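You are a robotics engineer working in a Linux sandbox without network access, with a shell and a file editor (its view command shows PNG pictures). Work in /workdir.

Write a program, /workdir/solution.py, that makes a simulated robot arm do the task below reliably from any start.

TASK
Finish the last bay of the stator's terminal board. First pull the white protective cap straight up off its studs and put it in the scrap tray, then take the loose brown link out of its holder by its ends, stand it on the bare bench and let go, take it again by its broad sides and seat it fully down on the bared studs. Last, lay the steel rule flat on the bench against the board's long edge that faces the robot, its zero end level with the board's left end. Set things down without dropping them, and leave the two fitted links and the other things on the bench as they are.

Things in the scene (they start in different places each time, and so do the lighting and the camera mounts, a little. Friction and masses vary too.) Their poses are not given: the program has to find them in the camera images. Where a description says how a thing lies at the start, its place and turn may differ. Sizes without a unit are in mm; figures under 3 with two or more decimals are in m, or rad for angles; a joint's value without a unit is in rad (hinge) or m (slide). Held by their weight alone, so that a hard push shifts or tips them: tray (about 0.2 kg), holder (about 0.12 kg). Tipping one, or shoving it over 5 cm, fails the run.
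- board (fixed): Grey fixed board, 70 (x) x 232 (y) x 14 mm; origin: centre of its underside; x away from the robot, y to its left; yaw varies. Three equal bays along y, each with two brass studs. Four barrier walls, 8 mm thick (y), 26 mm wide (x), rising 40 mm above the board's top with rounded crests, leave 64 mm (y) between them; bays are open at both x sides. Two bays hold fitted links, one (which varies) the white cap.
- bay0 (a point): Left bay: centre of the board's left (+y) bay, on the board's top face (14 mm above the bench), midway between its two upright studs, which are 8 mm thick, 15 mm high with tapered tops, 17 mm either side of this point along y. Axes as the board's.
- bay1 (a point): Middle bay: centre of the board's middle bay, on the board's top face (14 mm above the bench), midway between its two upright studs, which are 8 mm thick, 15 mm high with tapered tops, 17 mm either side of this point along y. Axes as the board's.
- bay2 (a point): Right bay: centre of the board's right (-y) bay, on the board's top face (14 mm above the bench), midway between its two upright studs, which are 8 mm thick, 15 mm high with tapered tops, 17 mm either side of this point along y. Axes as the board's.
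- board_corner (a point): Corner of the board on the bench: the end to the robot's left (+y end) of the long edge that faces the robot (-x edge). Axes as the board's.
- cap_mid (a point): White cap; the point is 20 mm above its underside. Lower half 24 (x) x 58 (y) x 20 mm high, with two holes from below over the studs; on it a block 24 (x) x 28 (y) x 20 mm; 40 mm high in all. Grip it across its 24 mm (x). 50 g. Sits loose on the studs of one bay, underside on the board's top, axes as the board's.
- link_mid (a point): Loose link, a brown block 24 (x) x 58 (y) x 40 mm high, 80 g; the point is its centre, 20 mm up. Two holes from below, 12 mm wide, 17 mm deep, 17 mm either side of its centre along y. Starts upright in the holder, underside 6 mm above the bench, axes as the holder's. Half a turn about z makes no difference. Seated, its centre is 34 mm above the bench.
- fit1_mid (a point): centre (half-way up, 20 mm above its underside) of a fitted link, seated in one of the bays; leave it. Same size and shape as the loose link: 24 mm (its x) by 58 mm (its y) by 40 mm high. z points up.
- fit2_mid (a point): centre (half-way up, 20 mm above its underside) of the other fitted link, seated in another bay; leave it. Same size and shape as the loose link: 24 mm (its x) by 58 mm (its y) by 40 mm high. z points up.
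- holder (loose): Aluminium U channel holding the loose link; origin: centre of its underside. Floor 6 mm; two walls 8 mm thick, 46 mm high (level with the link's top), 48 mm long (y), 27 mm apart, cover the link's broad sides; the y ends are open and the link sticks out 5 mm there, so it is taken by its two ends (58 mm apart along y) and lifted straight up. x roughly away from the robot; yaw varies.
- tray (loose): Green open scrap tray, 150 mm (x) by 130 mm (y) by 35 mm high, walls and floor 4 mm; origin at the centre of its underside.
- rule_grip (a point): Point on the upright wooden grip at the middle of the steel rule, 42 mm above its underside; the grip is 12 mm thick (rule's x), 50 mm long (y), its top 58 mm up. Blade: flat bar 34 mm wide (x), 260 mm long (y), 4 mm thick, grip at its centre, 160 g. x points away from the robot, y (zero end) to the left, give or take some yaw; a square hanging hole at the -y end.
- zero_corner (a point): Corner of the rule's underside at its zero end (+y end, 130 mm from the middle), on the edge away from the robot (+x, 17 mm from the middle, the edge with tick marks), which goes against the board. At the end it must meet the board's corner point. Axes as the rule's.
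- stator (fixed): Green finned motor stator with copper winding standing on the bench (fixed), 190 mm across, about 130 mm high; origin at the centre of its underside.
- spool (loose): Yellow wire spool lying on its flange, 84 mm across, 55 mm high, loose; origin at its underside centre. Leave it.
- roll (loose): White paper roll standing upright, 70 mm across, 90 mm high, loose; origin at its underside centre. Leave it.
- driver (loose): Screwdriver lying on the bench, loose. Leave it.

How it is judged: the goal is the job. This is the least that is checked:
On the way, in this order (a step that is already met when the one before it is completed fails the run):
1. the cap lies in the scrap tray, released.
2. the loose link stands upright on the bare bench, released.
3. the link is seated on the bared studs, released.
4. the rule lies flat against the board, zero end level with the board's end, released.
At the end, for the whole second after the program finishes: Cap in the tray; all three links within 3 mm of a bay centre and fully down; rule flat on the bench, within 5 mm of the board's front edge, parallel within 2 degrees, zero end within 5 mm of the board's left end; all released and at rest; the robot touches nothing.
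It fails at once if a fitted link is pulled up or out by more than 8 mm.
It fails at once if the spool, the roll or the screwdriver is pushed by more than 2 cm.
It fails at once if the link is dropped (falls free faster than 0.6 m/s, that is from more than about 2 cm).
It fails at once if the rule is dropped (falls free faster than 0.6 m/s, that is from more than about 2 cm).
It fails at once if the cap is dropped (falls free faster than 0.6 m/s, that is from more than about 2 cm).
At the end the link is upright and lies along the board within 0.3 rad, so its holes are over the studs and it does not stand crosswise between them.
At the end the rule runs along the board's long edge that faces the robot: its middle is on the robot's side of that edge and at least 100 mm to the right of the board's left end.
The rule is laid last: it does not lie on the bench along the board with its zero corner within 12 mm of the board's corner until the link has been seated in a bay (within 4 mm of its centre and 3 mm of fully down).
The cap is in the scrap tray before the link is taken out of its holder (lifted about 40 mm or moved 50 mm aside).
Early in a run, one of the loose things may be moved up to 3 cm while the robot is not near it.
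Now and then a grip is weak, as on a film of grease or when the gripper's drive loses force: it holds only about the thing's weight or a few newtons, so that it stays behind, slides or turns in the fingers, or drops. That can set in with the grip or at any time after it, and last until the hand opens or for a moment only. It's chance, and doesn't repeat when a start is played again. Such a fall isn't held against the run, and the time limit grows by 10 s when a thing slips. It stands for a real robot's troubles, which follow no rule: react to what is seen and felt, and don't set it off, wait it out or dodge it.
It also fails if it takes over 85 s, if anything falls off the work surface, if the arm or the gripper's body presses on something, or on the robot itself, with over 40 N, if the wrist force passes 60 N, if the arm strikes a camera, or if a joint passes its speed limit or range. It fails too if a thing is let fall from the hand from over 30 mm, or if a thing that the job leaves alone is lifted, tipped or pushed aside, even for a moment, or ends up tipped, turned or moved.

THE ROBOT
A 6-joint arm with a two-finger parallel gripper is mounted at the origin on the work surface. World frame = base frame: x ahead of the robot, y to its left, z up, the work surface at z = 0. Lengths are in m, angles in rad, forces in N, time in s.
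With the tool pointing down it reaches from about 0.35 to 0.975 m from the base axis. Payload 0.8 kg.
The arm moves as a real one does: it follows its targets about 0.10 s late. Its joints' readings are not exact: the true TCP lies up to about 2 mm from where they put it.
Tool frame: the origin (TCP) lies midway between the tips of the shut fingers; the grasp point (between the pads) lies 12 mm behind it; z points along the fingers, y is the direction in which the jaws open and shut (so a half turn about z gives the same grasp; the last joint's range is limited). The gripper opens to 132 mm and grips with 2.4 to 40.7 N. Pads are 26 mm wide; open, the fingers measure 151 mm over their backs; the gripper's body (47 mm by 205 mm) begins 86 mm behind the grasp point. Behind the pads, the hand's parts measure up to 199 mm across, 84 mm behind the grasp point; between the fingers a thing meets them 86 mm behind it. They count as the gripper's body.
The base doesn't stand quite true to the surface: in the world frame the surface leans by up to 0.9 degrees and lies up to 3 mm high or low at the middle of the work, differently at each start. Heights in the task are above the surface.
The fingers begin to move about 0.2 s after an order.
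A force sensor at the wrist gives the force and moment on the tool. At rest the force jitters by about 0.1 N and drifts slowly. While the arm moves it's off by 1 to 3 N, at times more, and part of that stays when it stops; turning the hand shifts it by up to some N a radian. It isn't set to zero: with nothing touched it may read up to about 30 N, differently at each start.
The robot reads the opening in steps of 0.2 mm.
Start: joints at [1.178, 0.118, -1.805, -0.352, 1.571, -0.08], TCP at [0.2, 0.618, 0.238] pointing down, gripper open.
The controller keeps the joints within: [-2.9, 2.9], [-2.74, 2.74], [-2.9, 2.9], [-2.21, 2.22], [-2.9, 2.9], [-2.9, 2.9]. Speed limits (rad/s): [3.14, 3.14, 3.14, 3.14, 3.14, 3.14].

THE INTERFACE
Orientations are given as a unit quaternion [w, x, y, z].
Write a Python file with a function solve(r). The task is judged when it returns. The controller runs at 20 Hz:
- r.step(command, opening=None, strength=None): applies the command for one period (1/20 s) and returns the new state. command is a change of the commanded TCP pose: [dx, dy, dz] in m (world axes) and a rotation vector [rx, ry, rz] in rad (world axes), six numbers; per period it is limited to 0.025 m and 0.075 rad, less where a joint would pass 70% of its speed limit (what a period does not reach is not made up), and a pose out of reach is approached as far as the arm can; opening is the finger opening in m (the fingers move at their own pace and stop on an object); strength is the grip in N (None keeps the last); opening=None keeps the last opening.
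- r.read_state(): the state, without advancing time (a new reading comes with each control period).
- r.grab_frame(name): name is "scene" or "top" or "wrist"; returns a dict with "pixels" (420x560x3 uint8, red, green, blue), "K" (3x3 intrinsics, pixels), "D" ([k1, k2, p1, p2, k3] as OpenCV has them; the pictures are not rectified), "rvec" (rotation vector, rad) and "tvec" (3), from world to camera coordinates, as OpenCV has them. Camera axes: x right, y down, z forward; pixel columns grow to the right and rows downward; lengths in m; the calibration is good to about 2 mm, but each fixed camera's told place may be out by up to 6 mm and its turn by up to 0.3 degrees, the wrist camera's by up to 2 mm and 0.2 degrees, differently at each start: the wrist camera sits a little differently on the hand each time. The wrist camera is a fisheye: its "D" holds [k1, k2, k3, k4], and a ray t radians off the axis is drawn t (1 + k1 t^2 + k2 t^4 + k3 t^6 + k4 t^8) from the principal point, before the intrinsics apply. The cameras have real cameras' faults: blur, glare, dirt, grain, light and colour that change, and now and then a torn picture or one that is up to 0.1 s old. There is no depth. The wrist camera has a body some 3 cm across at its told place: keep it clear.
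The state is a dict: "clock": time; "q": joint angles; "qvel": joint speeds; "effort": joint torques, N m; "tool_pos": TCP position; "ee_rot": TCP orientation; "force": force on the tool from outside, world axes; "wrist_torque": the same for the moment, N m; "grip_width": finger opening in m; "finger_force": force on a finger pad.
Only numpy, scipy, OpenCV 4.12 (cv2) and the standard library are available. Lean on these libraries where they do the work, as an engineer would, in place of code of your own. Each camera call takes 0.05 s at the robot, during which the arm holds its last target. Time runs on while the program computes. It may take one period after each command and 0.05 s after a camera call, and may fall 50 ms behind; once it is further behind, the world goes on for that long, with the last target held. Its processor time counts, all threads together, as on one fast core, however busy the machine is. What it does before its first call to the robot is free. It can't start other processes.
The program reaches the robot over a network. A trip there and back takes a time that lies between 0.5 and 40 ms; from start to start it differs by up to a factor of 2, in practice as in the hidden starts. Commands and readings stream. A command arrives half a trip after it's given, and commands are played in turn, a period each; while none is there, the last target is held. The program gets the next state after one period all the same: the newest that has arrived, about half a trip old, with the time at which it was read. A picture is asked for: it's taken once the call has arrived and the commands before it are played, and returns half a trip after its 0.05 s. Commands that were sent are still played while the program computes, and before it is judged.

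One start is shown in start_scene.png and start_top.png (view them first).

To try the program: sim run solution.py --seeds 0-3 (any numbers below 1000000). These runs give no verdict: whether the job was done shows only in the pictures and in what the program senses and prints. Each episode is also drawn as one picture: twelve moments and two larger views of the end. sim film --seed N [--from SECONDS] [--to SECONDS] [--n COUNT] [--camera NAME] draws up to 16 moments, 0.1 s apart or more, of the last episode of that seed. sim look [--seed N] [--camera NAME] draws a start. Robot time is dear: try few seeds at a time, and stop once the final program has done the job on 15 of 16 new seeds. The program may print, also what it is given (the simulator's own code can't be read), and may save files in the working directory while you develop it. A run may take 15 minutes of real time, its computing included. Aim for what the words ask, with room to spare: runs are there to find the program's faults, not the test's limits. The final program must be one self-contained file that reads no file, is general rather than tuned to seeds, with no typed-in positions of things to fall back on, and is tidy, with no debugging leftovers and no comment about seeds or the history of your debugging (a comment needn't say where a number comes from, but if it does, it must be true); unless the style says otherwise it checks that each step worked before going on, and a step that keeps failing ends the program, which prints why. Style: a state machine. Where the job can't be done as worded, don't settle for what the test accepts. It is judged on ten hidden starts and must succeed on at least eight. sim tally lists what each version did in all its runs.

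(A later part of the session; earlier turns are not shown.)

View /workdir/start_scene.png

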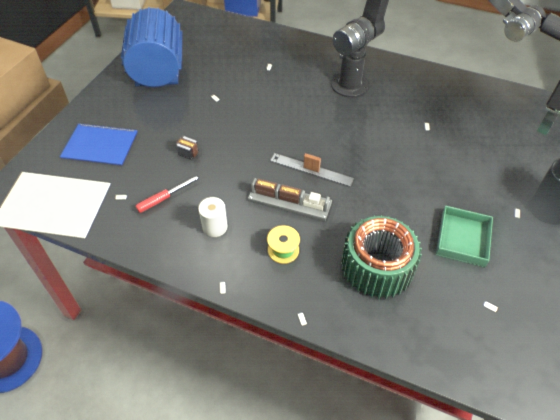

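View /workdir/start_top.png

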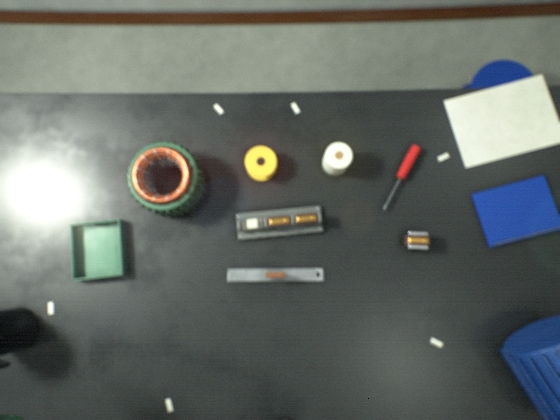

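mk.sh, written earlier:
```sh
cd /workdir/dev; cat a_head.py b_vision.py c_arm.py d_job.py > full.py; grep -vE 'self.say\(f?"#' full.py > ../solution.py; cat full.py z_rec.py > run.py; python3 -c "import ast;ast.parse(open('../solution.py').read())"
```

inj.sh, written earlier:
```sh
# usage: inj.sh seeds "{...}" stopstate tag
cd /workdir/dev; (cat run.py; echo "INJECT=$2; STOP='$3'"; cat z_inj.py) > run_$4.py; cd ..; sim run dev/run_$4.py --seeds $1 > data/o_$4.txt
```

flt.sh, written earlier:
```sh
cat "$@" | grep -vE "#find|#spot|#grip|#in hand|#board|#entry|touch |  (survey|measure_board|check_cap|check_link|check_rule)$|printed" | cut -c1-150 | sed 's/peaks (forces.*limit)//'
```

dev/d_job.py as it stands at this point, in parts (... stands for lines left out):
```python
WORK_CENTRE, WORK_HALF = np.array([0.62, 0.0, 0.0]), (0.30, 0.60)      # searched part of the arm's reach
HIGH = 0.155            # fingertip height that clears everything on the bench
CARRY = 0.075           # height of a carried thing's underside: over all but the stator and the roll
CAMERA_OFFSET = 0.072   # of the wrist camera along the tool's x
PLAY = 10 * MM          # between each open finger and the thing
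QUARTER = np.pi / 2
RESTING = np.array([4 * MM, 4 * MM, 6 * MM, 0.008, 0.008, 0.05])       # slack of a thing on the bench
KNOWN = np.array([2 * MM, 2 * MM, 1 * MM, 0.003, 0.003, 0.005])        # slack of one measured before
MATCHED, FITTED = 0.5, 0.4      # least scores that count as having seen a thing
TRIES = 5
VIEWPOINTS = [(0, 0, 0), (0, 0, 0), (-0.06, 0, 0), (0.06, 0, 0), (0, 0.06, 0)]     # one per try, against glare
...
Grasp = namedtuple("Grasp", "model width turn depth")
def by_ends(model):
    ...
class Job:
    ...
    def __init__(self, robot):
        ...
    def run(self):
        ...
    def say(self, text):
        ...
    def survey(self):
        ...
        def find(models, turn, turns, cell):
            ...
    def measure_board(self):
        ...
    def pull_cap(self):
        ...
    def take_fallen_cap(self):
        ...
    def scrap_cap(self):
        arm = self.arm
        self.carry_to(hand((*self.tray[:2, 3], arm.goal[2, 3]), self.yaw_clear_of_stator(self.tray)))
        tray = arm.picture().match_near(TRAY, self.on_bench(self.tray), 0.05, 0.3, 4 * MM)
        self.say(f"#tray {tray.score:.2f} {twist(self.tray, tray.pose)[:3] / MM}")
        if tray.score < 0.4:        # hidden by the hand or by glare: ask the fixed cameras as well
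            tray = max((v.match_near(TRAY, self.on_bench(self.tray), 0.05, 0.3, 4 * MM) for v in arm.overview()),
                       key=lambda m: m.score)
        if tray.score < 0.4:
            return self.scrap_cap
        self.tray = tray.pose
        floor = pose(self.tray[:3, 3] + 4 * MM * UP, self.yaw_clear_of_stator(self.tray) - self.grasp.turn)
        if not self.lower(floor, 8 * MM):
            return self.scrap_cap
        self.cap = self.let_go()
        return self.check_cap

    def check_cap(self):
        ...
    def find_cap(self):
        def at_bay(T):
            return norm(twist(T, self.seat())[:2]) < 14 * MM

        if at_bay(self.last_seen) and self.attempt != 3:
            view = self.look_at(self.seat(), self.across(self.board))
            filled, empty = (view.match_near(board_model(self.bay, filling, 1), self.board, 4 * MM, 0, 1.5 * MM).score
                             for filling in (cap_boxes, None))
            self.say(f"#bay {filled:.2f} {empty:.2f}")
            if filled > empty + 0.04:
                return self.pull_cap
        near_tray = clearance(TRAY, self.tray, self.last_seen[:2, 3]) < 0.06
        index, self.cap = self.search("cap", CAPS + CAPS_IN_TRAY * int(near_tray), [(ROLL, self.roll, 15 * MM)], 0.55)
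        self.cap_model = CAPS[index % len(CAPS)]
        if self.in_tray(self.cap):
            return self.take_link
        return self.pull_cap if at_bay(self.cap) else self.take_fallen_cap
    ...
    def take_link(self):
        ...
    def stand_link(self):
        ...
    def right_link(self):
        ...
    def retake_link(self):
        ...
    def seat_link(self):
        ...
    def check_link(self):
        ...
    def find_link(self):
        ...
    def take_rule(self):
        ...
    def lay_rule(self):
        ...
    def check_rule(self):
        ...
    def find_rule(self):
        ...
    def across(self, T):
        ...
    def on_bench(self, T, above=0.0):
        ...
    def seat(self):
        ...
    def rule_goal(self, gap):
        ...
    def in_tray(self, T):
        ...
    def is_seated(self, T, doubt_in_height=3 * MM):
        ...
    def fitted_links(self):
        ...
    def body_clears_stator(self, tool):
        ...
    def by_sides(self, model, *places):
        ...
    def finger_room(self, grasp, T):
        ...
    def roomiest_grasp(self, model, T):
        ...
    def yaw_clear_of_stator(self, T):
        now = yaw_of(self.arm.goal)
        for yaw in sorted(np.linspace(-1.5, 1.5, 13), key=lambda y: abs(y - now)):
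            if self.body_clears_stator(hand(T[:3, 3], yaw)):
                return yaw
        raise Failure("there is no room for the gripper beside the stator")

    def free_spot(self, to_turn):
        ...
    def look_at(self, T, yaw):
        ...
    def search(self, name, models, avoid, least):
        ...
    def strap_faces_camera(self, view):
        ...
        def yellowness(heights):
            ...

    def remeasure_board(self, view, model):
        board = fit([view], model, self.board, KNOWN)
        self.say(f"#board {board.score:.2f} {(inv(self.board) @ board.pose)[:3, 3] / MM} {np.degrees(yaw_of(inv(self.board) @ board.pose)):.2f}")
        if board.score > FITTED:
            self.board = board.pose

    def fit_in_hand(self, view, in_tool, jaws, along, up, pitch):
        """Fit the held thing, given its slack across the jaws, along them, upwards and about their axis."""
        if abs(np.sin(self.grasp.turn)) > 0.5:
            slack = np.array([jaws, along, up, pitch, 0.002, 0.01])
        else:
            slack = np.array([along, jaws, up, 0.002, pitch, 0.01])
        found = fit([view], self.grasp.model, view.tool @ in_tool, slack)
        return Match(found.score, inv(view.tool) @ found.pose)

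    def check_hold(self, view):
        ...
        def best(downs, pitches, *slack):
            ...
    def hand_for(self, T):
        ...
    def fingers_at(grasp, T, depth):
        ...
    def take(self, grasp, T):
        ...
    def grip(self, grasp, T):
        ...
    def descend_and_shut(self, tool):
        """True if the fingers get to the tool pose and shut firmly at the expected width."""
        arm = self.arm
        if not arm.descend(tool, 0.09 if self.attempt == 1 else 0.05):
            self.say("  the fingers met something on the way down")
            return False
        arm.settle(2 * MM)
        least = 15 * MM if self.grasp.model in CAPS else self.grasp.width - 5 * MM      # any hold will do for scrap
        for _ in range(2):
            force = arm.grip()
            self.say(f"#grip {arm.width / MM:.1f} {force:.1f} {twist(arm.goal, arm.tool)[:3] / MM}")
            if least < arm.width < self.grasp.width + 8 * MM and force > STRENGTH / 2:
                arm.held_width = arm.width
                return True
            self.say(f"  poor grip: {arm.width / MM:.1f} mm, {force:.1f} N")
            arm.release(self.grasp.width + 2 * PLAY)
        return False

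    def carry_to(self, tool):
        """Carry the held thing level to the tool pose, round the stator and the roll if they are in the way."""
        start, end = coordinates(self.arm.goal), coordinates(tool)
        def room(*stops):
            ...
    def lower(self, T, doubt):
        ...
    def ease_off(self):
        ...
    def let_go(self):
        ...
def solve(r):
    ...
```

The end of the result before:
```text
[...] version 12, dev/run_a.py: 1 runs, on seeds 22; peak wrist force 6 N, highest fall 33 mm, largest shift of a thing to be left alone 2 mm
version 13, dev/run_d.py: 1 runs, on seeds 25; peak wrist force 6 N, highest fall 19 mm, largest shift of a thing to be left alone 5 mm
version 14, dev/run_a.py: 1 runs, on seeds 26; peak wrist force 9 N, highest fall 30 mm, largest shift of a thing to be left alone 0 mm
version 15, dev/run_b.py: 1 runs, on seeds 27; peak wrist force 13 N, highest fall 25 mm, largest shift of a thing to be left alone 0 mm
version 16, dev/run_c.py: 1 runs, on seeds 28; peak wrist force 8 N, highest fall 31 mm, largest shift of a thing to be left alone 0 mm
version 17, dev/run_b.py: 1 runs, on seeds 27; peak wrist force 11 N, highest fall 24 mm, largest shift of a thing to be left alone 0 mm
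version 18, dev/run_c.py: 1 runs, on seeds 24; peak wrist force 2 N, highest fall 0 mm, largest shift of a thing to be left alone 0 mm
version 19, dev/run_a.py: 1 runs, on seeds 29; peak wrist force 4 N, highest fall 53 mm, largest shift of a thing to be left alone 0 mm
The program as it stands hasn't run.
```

```bash
cd /workdir/dev; sed -n 290,362p d_job.py; cat z_inj.py; ls -t ../data/o_*.txt | head; sh flt.sh ../data/o_a.txt ../data/o_c.txt
```

```bash
cd /workdir/dev; python3 show.py frames 224621629; ls -t ../pics | head
```

```text
    def check_rule(self):
        view = self.look_at(self.rule_goal(0), self.across(self.board))
        board = board_model(self.bay, link_boxes)
        self.remeasure_board(view, board)
        view.covers.append((board, self.board))
        rule = fit([view], RULE, view.match_near(RULE, self.on_bench(self.rule), 0.02, 0.06, 2 * MM).pose, RESTING)
        if rule.score < FITTED:
            return self.find_rule
        self.rule, off = rule.pose, inv(self.rule_goal(0)) @ rule.pose
        self.say(f"  gap {-off[0, 3] / MM:.1f} mm, zero end {off[1, 3] / MM:+.1f} mm, "
                 f"{np.degrees(yaw_of(off)):+.2f} degrees")
        good = np.abs(off[:2, 3]).max() < 2.5 * MM and abs(off[2, 3]) < 4 * MM and abs(yaw_of(off)) < 0.015
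        return None if good else self.take_rule

    def find_rule(self):
        before = yaw_of(self.rule)
        _, rule = self.search("rule", [RULE], [], 0.6)
        self.rule = pose(rule[:3, 3], before + wrap(yaw_of(rule) - before, np.pi))
        return self.take_rule

    # ------------------------------------------------------------ places

    def across(self, T):
        """Tool yaw at which the jaws shut along the x axis of T."""
        return yaw_of(T) + self.side * QUARTER

    def on_bench(self, T, above=0.0):
        """T set at the bench's height there, as the board's height and lean give it."""
        normal, origin = self.board[:3, 2], self.board[:3, 3]
        z = origin[2] - (T[:2, 3] - origin[:2]) @ normal[:2]
        return pose((*T[:2, 3], z + above), yaw_of(T))

    def seat(self):
        return self.board @ pose((0, BAY_Y[self.bay], 14 * MM))

    def rule_goal(self, gap):
        return self.board @ pose((-(35 + 17) * MM - gap, (116 - 130) * MM, 0))

    def in_tray(self, T):
        return np.all(np.abs((inv(self.tray) @ T)[:2, 3]) < (62 * MM, 52 * MM))

    def is_seated(self, T, doubt_in_height=3 * MM):
        return np.all(np.abs((inv(self.seat()) @ T)[:3, 3]) < (3 * MM, 3 * MM, doubt_in_height))

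    def fitted_links(self):
        return [(LINK, self.board @ pose((0, y, 0)), 2 * MM) for i, y in enumerate(BAY_Y) if i != self.bay]

    def body_clears_stator(self, tool):
        return clearance(hand_model(0), tool, self.stator[:2, 3]) > (95 + 20) * MM

    def by_sides(self, model, *places):
        """Grasp across the thing's x: less deep if at one of the places the gripper's body is over the stator."""
        depth = model.top - 12 * MM
        if not all(self.body_clears_stator(hand(T[:3, 3], self.across(T))) for T in places):
            depth = model.top - (40 if model is RULE else 26) * MM
        width = 12 * MM if model is RULE else model.size[0]
        return Grasp(model, width, self.side * QUARTER, np.clip(depth, 14 * MM, 28 * MM))

    def finger_room(self, grasp, T):
        """Least gap between the open fingers at a thing and the things round it."""
        tool = self.fingers_at(grasp, T, grasp.depth)
        if tool[2, 3] < 0.035 and not self.body_clears_stator(tool):
            return 0.0
        outline = [(x, side * (grasp.width / 2 + PLAY + y), 0)
                   for x in (-13 * MM, 0, 13 * MM) for y in (0, 10 * MM) for side in (-1, 1)]
        others = ((board_model(self.bay), self.board), (HOLDER, self.holder), (RULE, self.rule), (TRAY, self.tray),
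                  (ROLL, self.roll), (SPOOL, self.spool), (STATOR, self.stator))
        return min(clearance(m, where, apply(tool, outline)[:, :2], tool[2, 3] - 3 * MM).min() for m, where in others)

    def roomiest_grasp(self, model, T):
        """By the ends, which suits a leaning thing too, unless the sides give the fingers more room."""
        return max(by_ends(model), self.by_sides(model, T), key=lambda g: min(self.finger_room(g, T), 4 * MM))


# ---- development fault injection: open the fingers briefly, DELAY s after the n-th grip
_grip=Arm.grip
_J={'n':0,'at':None,'left':0,'state':None,'done':set()}
_say=Job.say
def _s(self,text):
    if not text.startswith((' ','#')):
        _J['state']=text
        if text==STOP: raise Failure('test over')
    _say(self,text)
Job.say=_s
def _g(self):
    f=_grip(self); k=_J['state']
    if k in INJECT and k not in _J['done']: _J['at']=now()+INJECT[k]; _J['done'].add(k)
    return f
Arm.grip=_g
_st2=Arm.step
def _step2(self,goal=None):
    if _J['at'] and now()>_J['at']: _J['at']=None; _J['left']=3; print('INJECT',now(),self.tool[:3,3]*1e3)
    keep=self.opening
    if _J['left'] and self.held_width: self.opening=self.held_width+.003
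    _J['left']=max(0,_J['left']-1)
    try: _st2(self,goal)
    finally: self.opening=keep
Arm.step=_step2
../data/o_a.txt
../data/o_c.txt
../data/o_b.txt
../data/o_d.txt
seed 29: ran (28.84 s, 1.22 s of it while the program computed)
  : {'wrist_N': 4.33, 'joint_speed': 0.46}
      3.4 s  pull_cap
      7.3 s  scrap_cap
    INJECT 8.4 [476.31 208.78  88.43]
      8.8 s    it slipped out of the fingers
      9.3 s  find_cap
     11.4 s  #search 0.79 1 [478.57 295.96  -6.85] -9 [0.68 0.79 0.64 0.41 0.46 0.4 ]
     11.4 s  #exact 0.00 [478.57 295.96  -6.85]
     11.4 s  take_fallen_cap
     13.6 s  #match 0.80 [-2.  2.  0.]
     15.0 s  #fit 0.00 [ 0.05 -0.01  5.38] at [476.62 297.95  -1.47]
     17.7 s  scrap_cap
     19.8 s  #tray 0.37 [-8.   52.   -8.02]
     24.9 s  #cap in tray 0.39
     24.9 s  find_cap
     27.1 s  #search 0.72 1 [380.73 447.24  -9.04] 111 [0.67 0.72 0.62 0.38 0.45 0.38]
     27.1 s  #exact 0.00 [380.73 447.24  -9.04]
    Stopped: test over.
    dips []
    END 27.5 data/run_224621629.pkl
seed 29 drawn, picture: /workdir/pics/film_31_29.png
1 run
seed 24: ran (56.63 s, 1.39 s of it while the program computed)
  : {'wrist_N': 2.12, 'joint_speed': 0.44}
      3.5 s  pull_cap
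    INJECT 6.9 [533.4  155.04  41.03]
      7.3 s    it slipped out of the fingers
      7.8 s  find_cap
      9.0 s  #bay 0.64 0.63
      9.4 s  #search 0.78 2 [456.93 168.46   0.68] -3 [0.75 0.63 0.78]
      9.4 s  #exact 0.00 [456.93 168.46   0.68]
      9.4 s  take_fallen_cap
     11.4 s  #match 0.82 [-6.  2.  0.]
     13.1 s  #fit 0.00 [ -0.48  -0.06 -22.37] at [450.45 170.39 -21.69]
     15.2 s    poor grip: 0.4 mm, 0.0 N
     16.6 s    poor grip: 0.4 mm, 0.0 N
     17.3 s  find_cap
     19.5 s  #search 0.84 2 [448.99 167.53  29.95] -3 [0.81 0.75 0.84]
     19.5 s  #exact 0.00 [448.99 167.53  29.95]
     19.5 s  take_fallen_cap
     20.2 s  #match 0.83 [ 0. -2.  0.]
     21.8 s  #fit 0.00 [  0.06  -1.08 -51.06] at [449.05 164.44 -21.11]
     24.9 s    poor grip: 0.4 mm, 0.0 N
     26.4 s    poor grip: 0.4 mm, 0.0 N
     27.0 s  find_cap
     29.4 s  #search 0.82 2 [440.57 167.41  14.84] 177 [0.8  0.65 0.82]
     29.4 s  #exact 0.00 [440.57 167.41  14.84]
     29.4 s  take_fallen_cap
     30.2 s  #match 0.81 [-2.  0.  0.]
     31.9 s  #fit 0.00 [  6.39  -0.17 -29.52] at [444.96 167.23 -14.69]
     34.7 s    poor grip: 0.4 mm, 0.0 N
     36.2 s    poor grip: 0.4 mm, 0.0 N
     36.9 s  find_cap
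     38.7 s  #search 0.82 2 [455.17 170.18  -0.17] -3 [0.8  0.65 0.82]
     38.7 s  #exact 0.00 [455.17 170.18  -0.17]
     38.7 s  take_fallen_cap
     39.5 s  #match 0.82 [0. 0. 0.]
     40.5 s  #fit 0.00 [ -4.4   -0.15 -20.76] at [450.77 170.04 -20.93]
     43.1 s    poor grip: 0.4 mm, 0.0 N
     44.6 s    poor grip: 0.4 mm, 0.0 N
     45.2 s  find_cap
     47.6 s  #search 0.84 2 [449.54 180.12  29.94] 177 [0.82 0.67 0.84]
     47.6 s  #exact 0.00 [449.54 180.12  29.94]
     47.6 s  take_fallen_cap
     48.6 s  #match 0.84 [-2.  0.  0.]
     50.0 s  #fit 0.00 [ -0.36 -13.29 -53.15] at [447.17 166.83 -23.21]
     53.2 s    poor grip: 0.4 mm, 0.0 N
     54.7 s    poor grip: 0.4 mm, 0.0 N
    Stopped: step 'find_cap' did not work in 5 tries.
    dips []
    END 55.3 data/run_224589742.pkl
seed 24 drawn, picture: /workdir/pics/film_30_24.png
1 run
```

```text
m.png
film_31_29.png
film_30_24.png
film_29_27.png
film_28_28.png
film_27_27.png
film_26_26.png
part_0_25.png
film_25_25.png
film_24_22.png
```

View /workdir/pics/m.png

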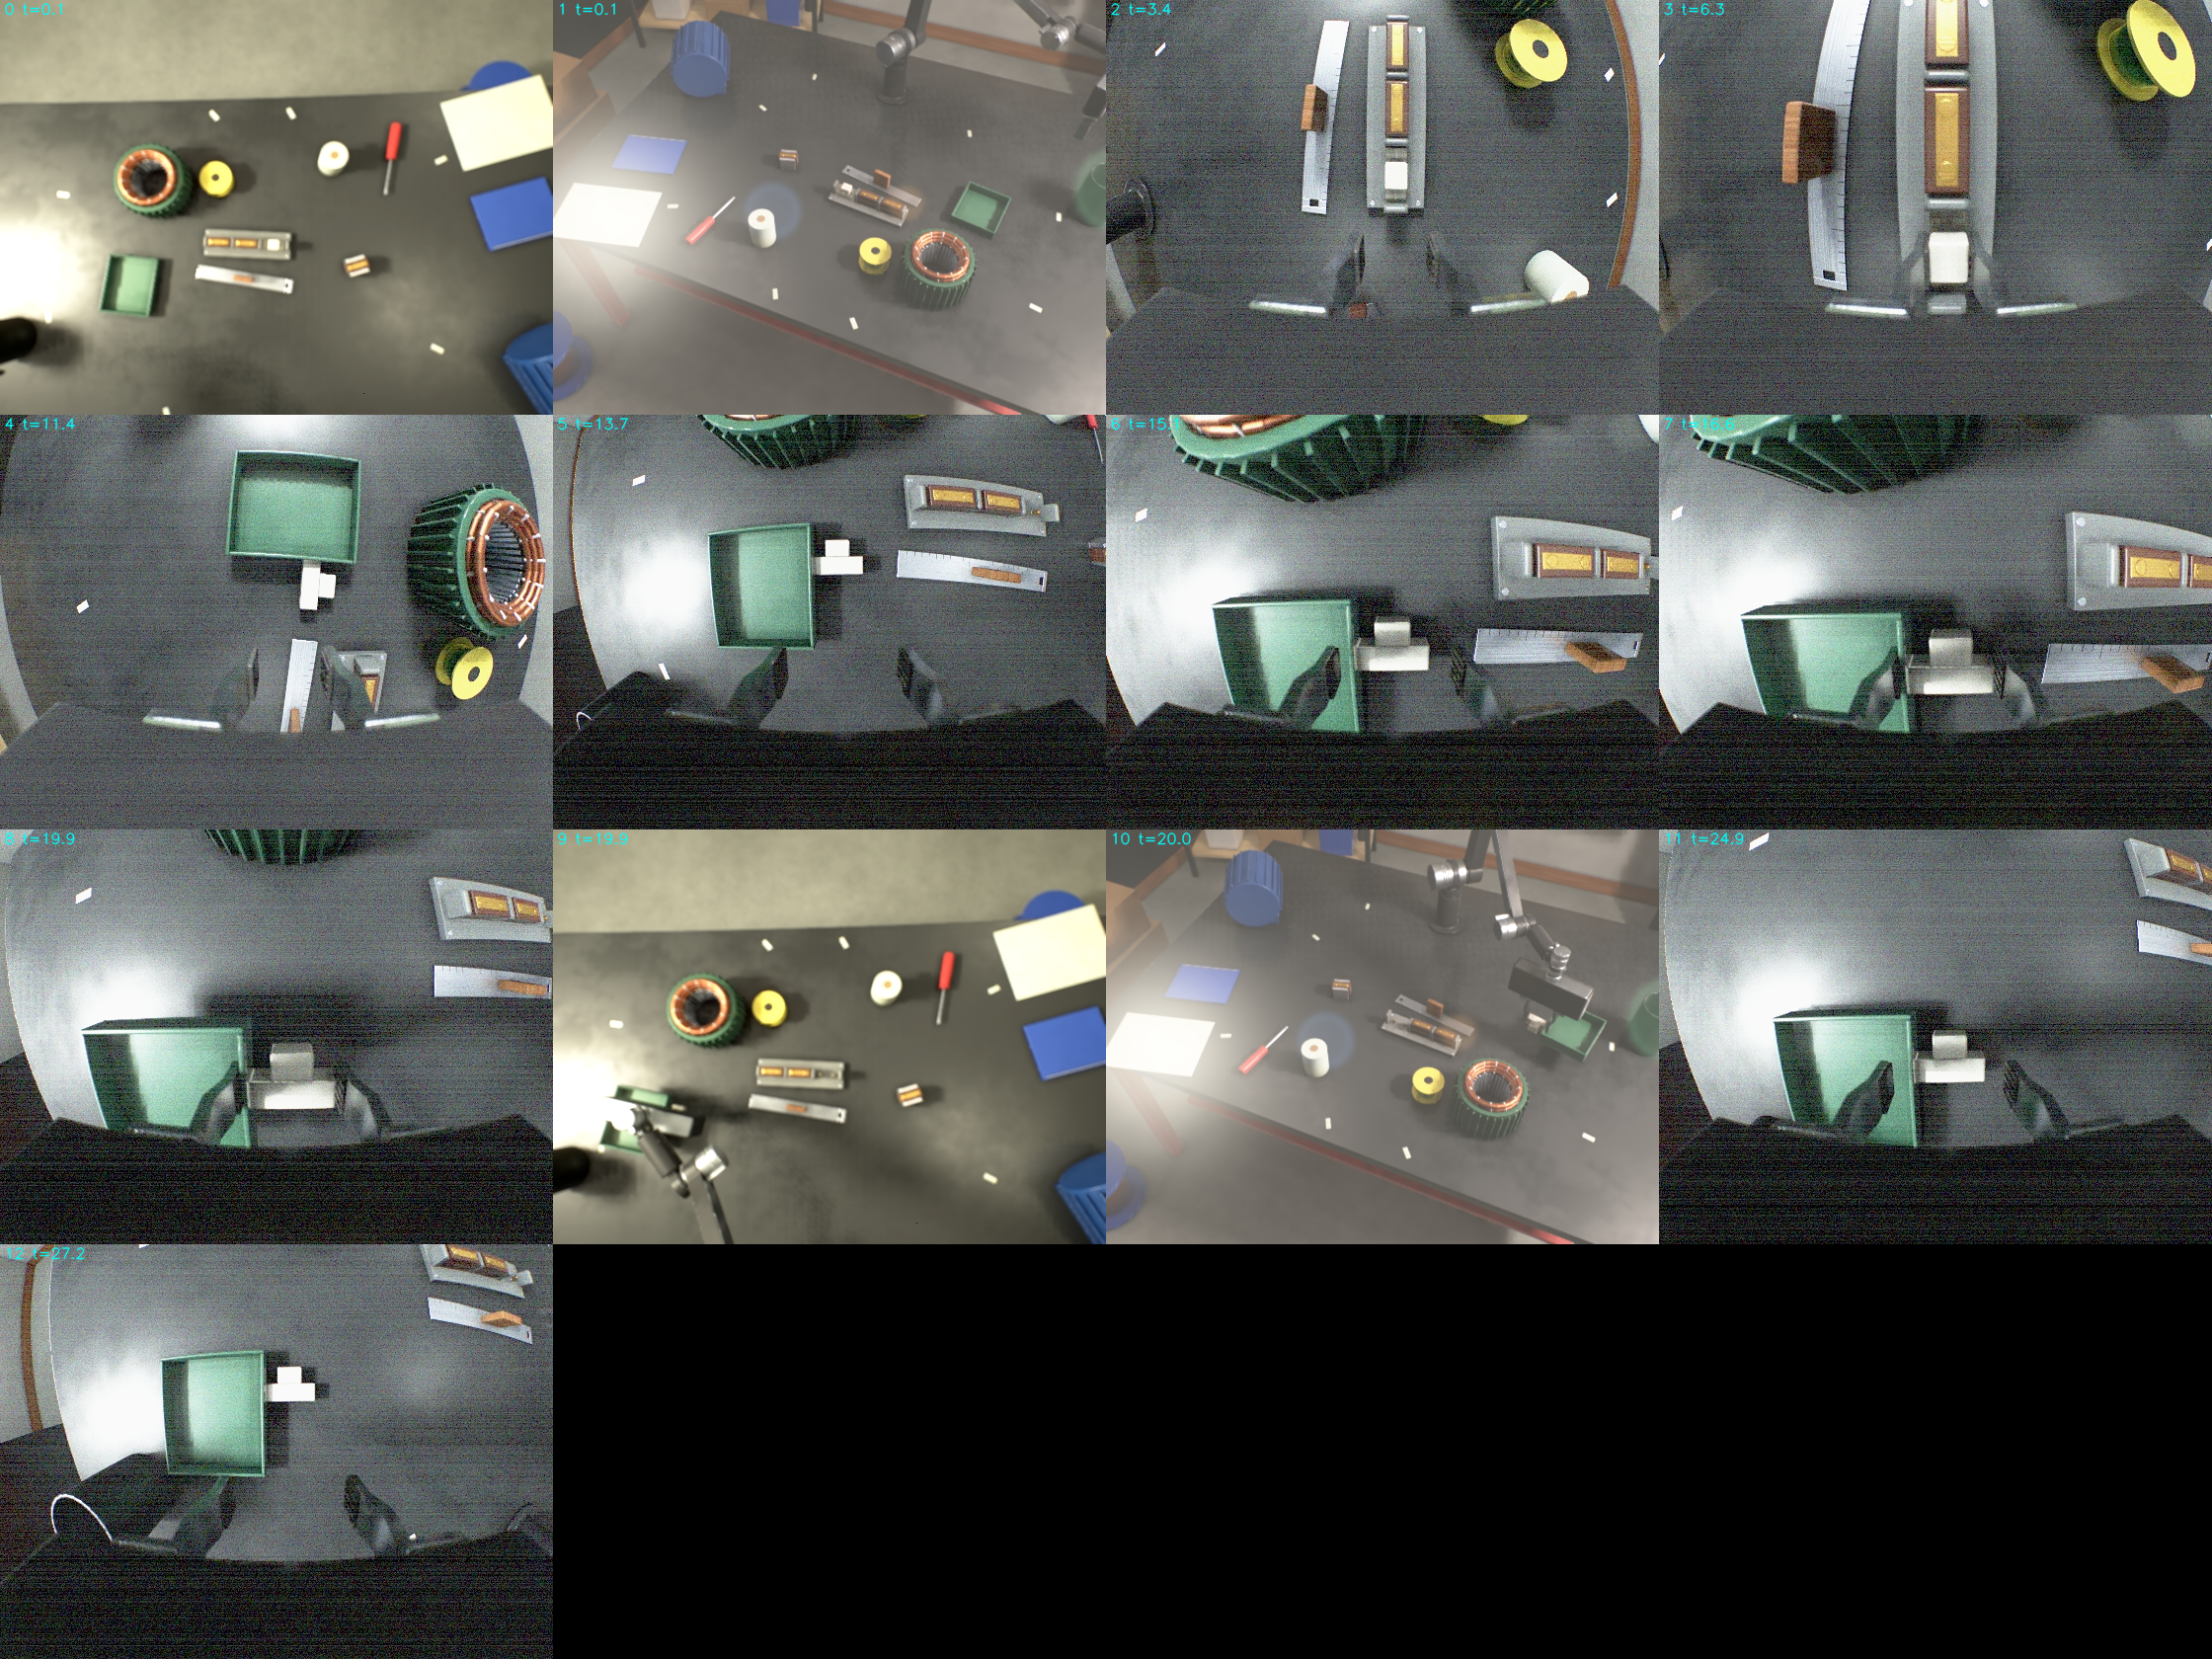

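```bash
cd /workdir/dev; python3 - <<'E'
s=open('d_job.py').read()
def rep(a,b):
    global s
    assert s.count(a)==1,a
    s=s.replace(a,b)
rep('''        tray = arm.picture().match_near(TRAY, self.on_bench(self.tray), 0.05, 0.3, 4 * MM)
        self.say(f"#tray {tray.score:.2f} {twist(self.tray, tray.pose)[:3] / MM}")
        if tray.score < 0.4:        # hidden by the hand or by glare: ask the fixed cameras as well
            tray = max((v.match_near(TRAY, self.on_bench(self.tray), 0.05, 0.3, 4 * MM) for v in arm.overview()),
                       key=lambda m: m.score)
        if tray.score < 0.4:
            return self.scrap_cap
        self.tray = tray.pose
''','''        self.remeasure_tray(arm.picture(), 0.04)
''')
rep('''            if filled > empty + 0.04:
                return self.pull_cap
        near_tray = clearance(TRAY, self.tray, self.last_seen[:2, 3]) < 0.06
        index, self.cap = self.search("cap", CAPS + CAPS_IN_TRAY * int(near_tray), [(ROLL, self.roll, 15 * MM)], 0.55)
        self.cap_model = CAPS[index % len(CAPS)]
        if self.in_tray(self.cap):
            return self.take_link
''','''            if filled > empty - 0.03:       # glare can hide white on grey: in doubt the fingers decide
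                return self.pull_cap
        near_tray = clearance(TRAY, self.tray, self.last_seen[:2, 3]) < 0.06
        lookalikes = [(ROLL, self.roll, 15 * MM), (RULE, self.rule, 5 * MM)]
        index, self.cap = self.search("cap", CAPS + CAPS_IN_TRAY if near_tray else CAPS, lookalikes, 0.55)
        self.cap_model = CAPS[index % len(CAPS)]
        if near_tray:
            self.remeasure_tray(self.arm.picture(), 0.08)
        if self.in_tray(self.cap):
            return self.take_link
''')
rep('''    def fit_in_hand(self''','''    def remeasure_tray(self, view, reach):
        tray = view.match_near(TRAY, self.on_bench(self.tray), reach, 0.3, 4 * MM)
        self.say(f"#tray {tray.score:.2f} {twist(self.tray, tray.pose)[:3] / MM}")
        if tray.score > FITTED:
            self.tray = tray.pose

    def fit_in_hand(self''')
rep('''    def body_clears_stator(self, tool):
        return clearance(hand_model(0), tool, self.stator[:2, 3]) > (95 + 20) * MM
''','''    def body_room(self, tool):
        """Gap between the gripper's body and the stator, seen from above."""
        return clearance(hand_model(0), tool, self.stator[:2, 3]) - 95 * MM
''')
rep('''        if not all(self.body_clears_stator(hand(T[:3, 3], self.across(T))) for T in places):''',
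'''        if min(self.body_room(hand(T[:3, 3], self.across(T))) for T in places) < 20 * MM:''')
rep('''        if tool[2, 3] < 0.035 and not self.body_clears_stator(tool):
            return 0.0
''','''        if tool[2, 3] < 0.035 and self.body_room(tool) < 0:
            return self.body_room(tool)
''')
rep('''            if self.body_clears_stator(hand(T[:3, 3], yaw)):''','''            if self.body_room(hand(T[:3, 3], yaw)) > 20 * MM:''')
rep('''            self.say(f"  poor grip: {arm.width / MM:.1f} mm, {force:.1f} N")
            arm.release(self.grasp.width + 2 * PLAY)
        return False
''','''            self.say(f"  poor grip: {arm.width / MM:.1f} mm, {force:.1f} N")
            empty = arm.width < least
            arm.release(self.grasp.width + 2 * PLAY)
            if empty:
                break
        return False
''')
open('d_job.py','w').write(s)
E
sh mk.sh; grep -n body_clears d_job.py
(sh inj.sh 24 "{'pull_cap':0.3}" take_link c &  sh inj.sh 29 "{'pull_cap':2.15}" take_link a & sh inj.sh 31 "{'take_rule':2.0}" none b & wait); sh flt.sh ../data/o_c.txt ../data/o_a.txt ../data/o_b.txt; tail -2 run_a.py >/dev/null; grep -h "^INJECT=" run_?.py
```

```text
seed 24: ran (24.53 s, 0.92 s of it while the program computed)
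  : {'wrist_N': 6.37, 'joint_speed': 0.31}
      3.5 s  pull_cap
    INJECT 7.2833 [533.48 154.73  40.86]
      7.7 s    it slipped out of the fingers
      8.2 s  find_cap
      9.3 s  #bay 0.65 0.64
      9.3 s  pull_cap
     13.7 s  scrap_cap
     15.6 s  #tray 0.65 [ 28.   -16.     3.21]
     20.0 s  #cap in tray 0.39
     20.0 s  find_cap
     22.6 s  #search 0.81 3 [468.93 393.79   3.31] -177 [0.59 0.45 0.58 0.81 0.7  0.81]
     22.6 s  #exact 0.00 [468.93 393.79   3.31]
     23.2 s  #tray 0.83 [ 0.  12.   0.1]
    Stopped: test over.
    dips []
    END 23.2 data/run_224735238.pkl
seed 24 drawn, picture: /workdir/pics/film_33_24.png
1 run
seed 29: ran (25.39 s, 0.92 s of it while the program computed)
  : {'wrist_N': 4.27, 'joint_speed': 0.48}
      3.4 s  pull_cap
      7.3 s  scrap_cap
    INJECT 8.35 [482.1  179.85  86.84]
      8.8 s    it slipped out of the fingers
      9.3 s  find_cap
     11.3 s  #search 0.94 1 [412.9  289.62  -5.62] -180 [0.78 0.94 0.7  0.4  0.4  0.39]
     11.3 s  #exact 0.00 [412.9  289.62  -5.62]
     11.9 s  #tray 0.81 [32.   -4.   -7.09]
     11.9 s  take_fallen_cap
     14.8 s  #match 0.91 [0. 2. 0.]
     16.1 s  #fit 0.00 [ 0.03 -0.05  5.5 ] at [412.93 291.57  -0.12]
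     18.8 s  scrap_cap
     20.3 s  #tray 0.62 [-4.   -4.    0.06]
     24.0 s  #cap in tray 0.75
    Stopped: test over.
    dips []
    END 24.1 data/run_224736317.pkl
seed 29 drawn, picture: /workdir/pics/film_34_29.png
1 run
seed 31: ran (63.53 s, 0.73 s of it while the program computed)
  : {'wrist_N': 11.66, 'joint_speed': 0.45}
      4.3 s  pull_cap
      8.6 s  scrap_cap
     11.3 s  #tray 0.63 [-4.    4.   -4.45]
     14.9 s  #cap in tray 0.72
     14.9 s  take_link
     18.5 s  #match 0.93 [-6. -6.  0.]
     19.8 s  #fit 1.00 [0.01 0.78 0.12] at [ 499.4  -429.47    1.72]
     22.7 s  stand_link
     24.0 s  #hold 1.00 [-0.01  0.01 -0.08 -0.08  0.11  3.65]
     27.5 s  retake_link
     29.5 s  #match 0.94 [2. 4. 0.]
     30.8 s  #fit 0.82 [-1.33 -0.03  0.15] at [ 530.79 -303.99   -2.86]
     33.7 s  seat_link
     35.3 s  #hold 1.00 [-0.01 -0.01  0.13  0.01 -0.14  0.88]
     38.5 s  #seated [ 1.51 -0.63 -1.51]
     39.0 s  #eased [ 0.33 -0.42 -1.39]
     40.4 s  #link 1.00
     40.4 s    the link is 0.2 mm from the bay's centre
     40.4 s  take_rule
     42.8 s  #match 0.77 [ 6. 12.  0.]
     44.1 s  #fit 1.00 [-0.73  0.3   0.88] at [457.52 -34.13  -2.33]
     47.0 s  lay_rule
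    INJECT 47.7333 [538.08 -52.39 101.62]
     48.2 s    it slipped out of the fingers
     48.6 s  find_rule
     50.6 s  #search 0.68 0 [599.41 -67.39  -2.  ] -3 [0.68]
     50.6 s  #exact 1.00 [600.2  -67.79  -1.39]
     50.6 s  take_rule
     51.3 s  #match 0.70 [0. 0. 0.]
     52.6 s  #fit 1.00 [-0.62  0.37  0.27] at [599.4  -67.24  -1.02]
     55.9 s  lay_rule
     56.5 s  #hold 1.00 [ 0.03 -0.01 -0.29  0.05  0.27  1.71]
     62.1 s    gap 0.1 mm, zero end -1.0 mm, -0.04 degrees
    Done.
    dips [32.48 21.7 ]
    END 62.2 data/run_224777478.pkl
seed 31 drawn, picture: /workdir/pics/film_32_31.png
1 run
INJECT={'pull_cap':2.15}; STOP='take_link'
INJECT={'take_rule':2.0}; STOP='none'
INJECT={'pull_cap':0.3}; STOP='take_link'
INJECT={'take_cap':1.1,'retake_link':2.0}; STOP='take_rule'
```

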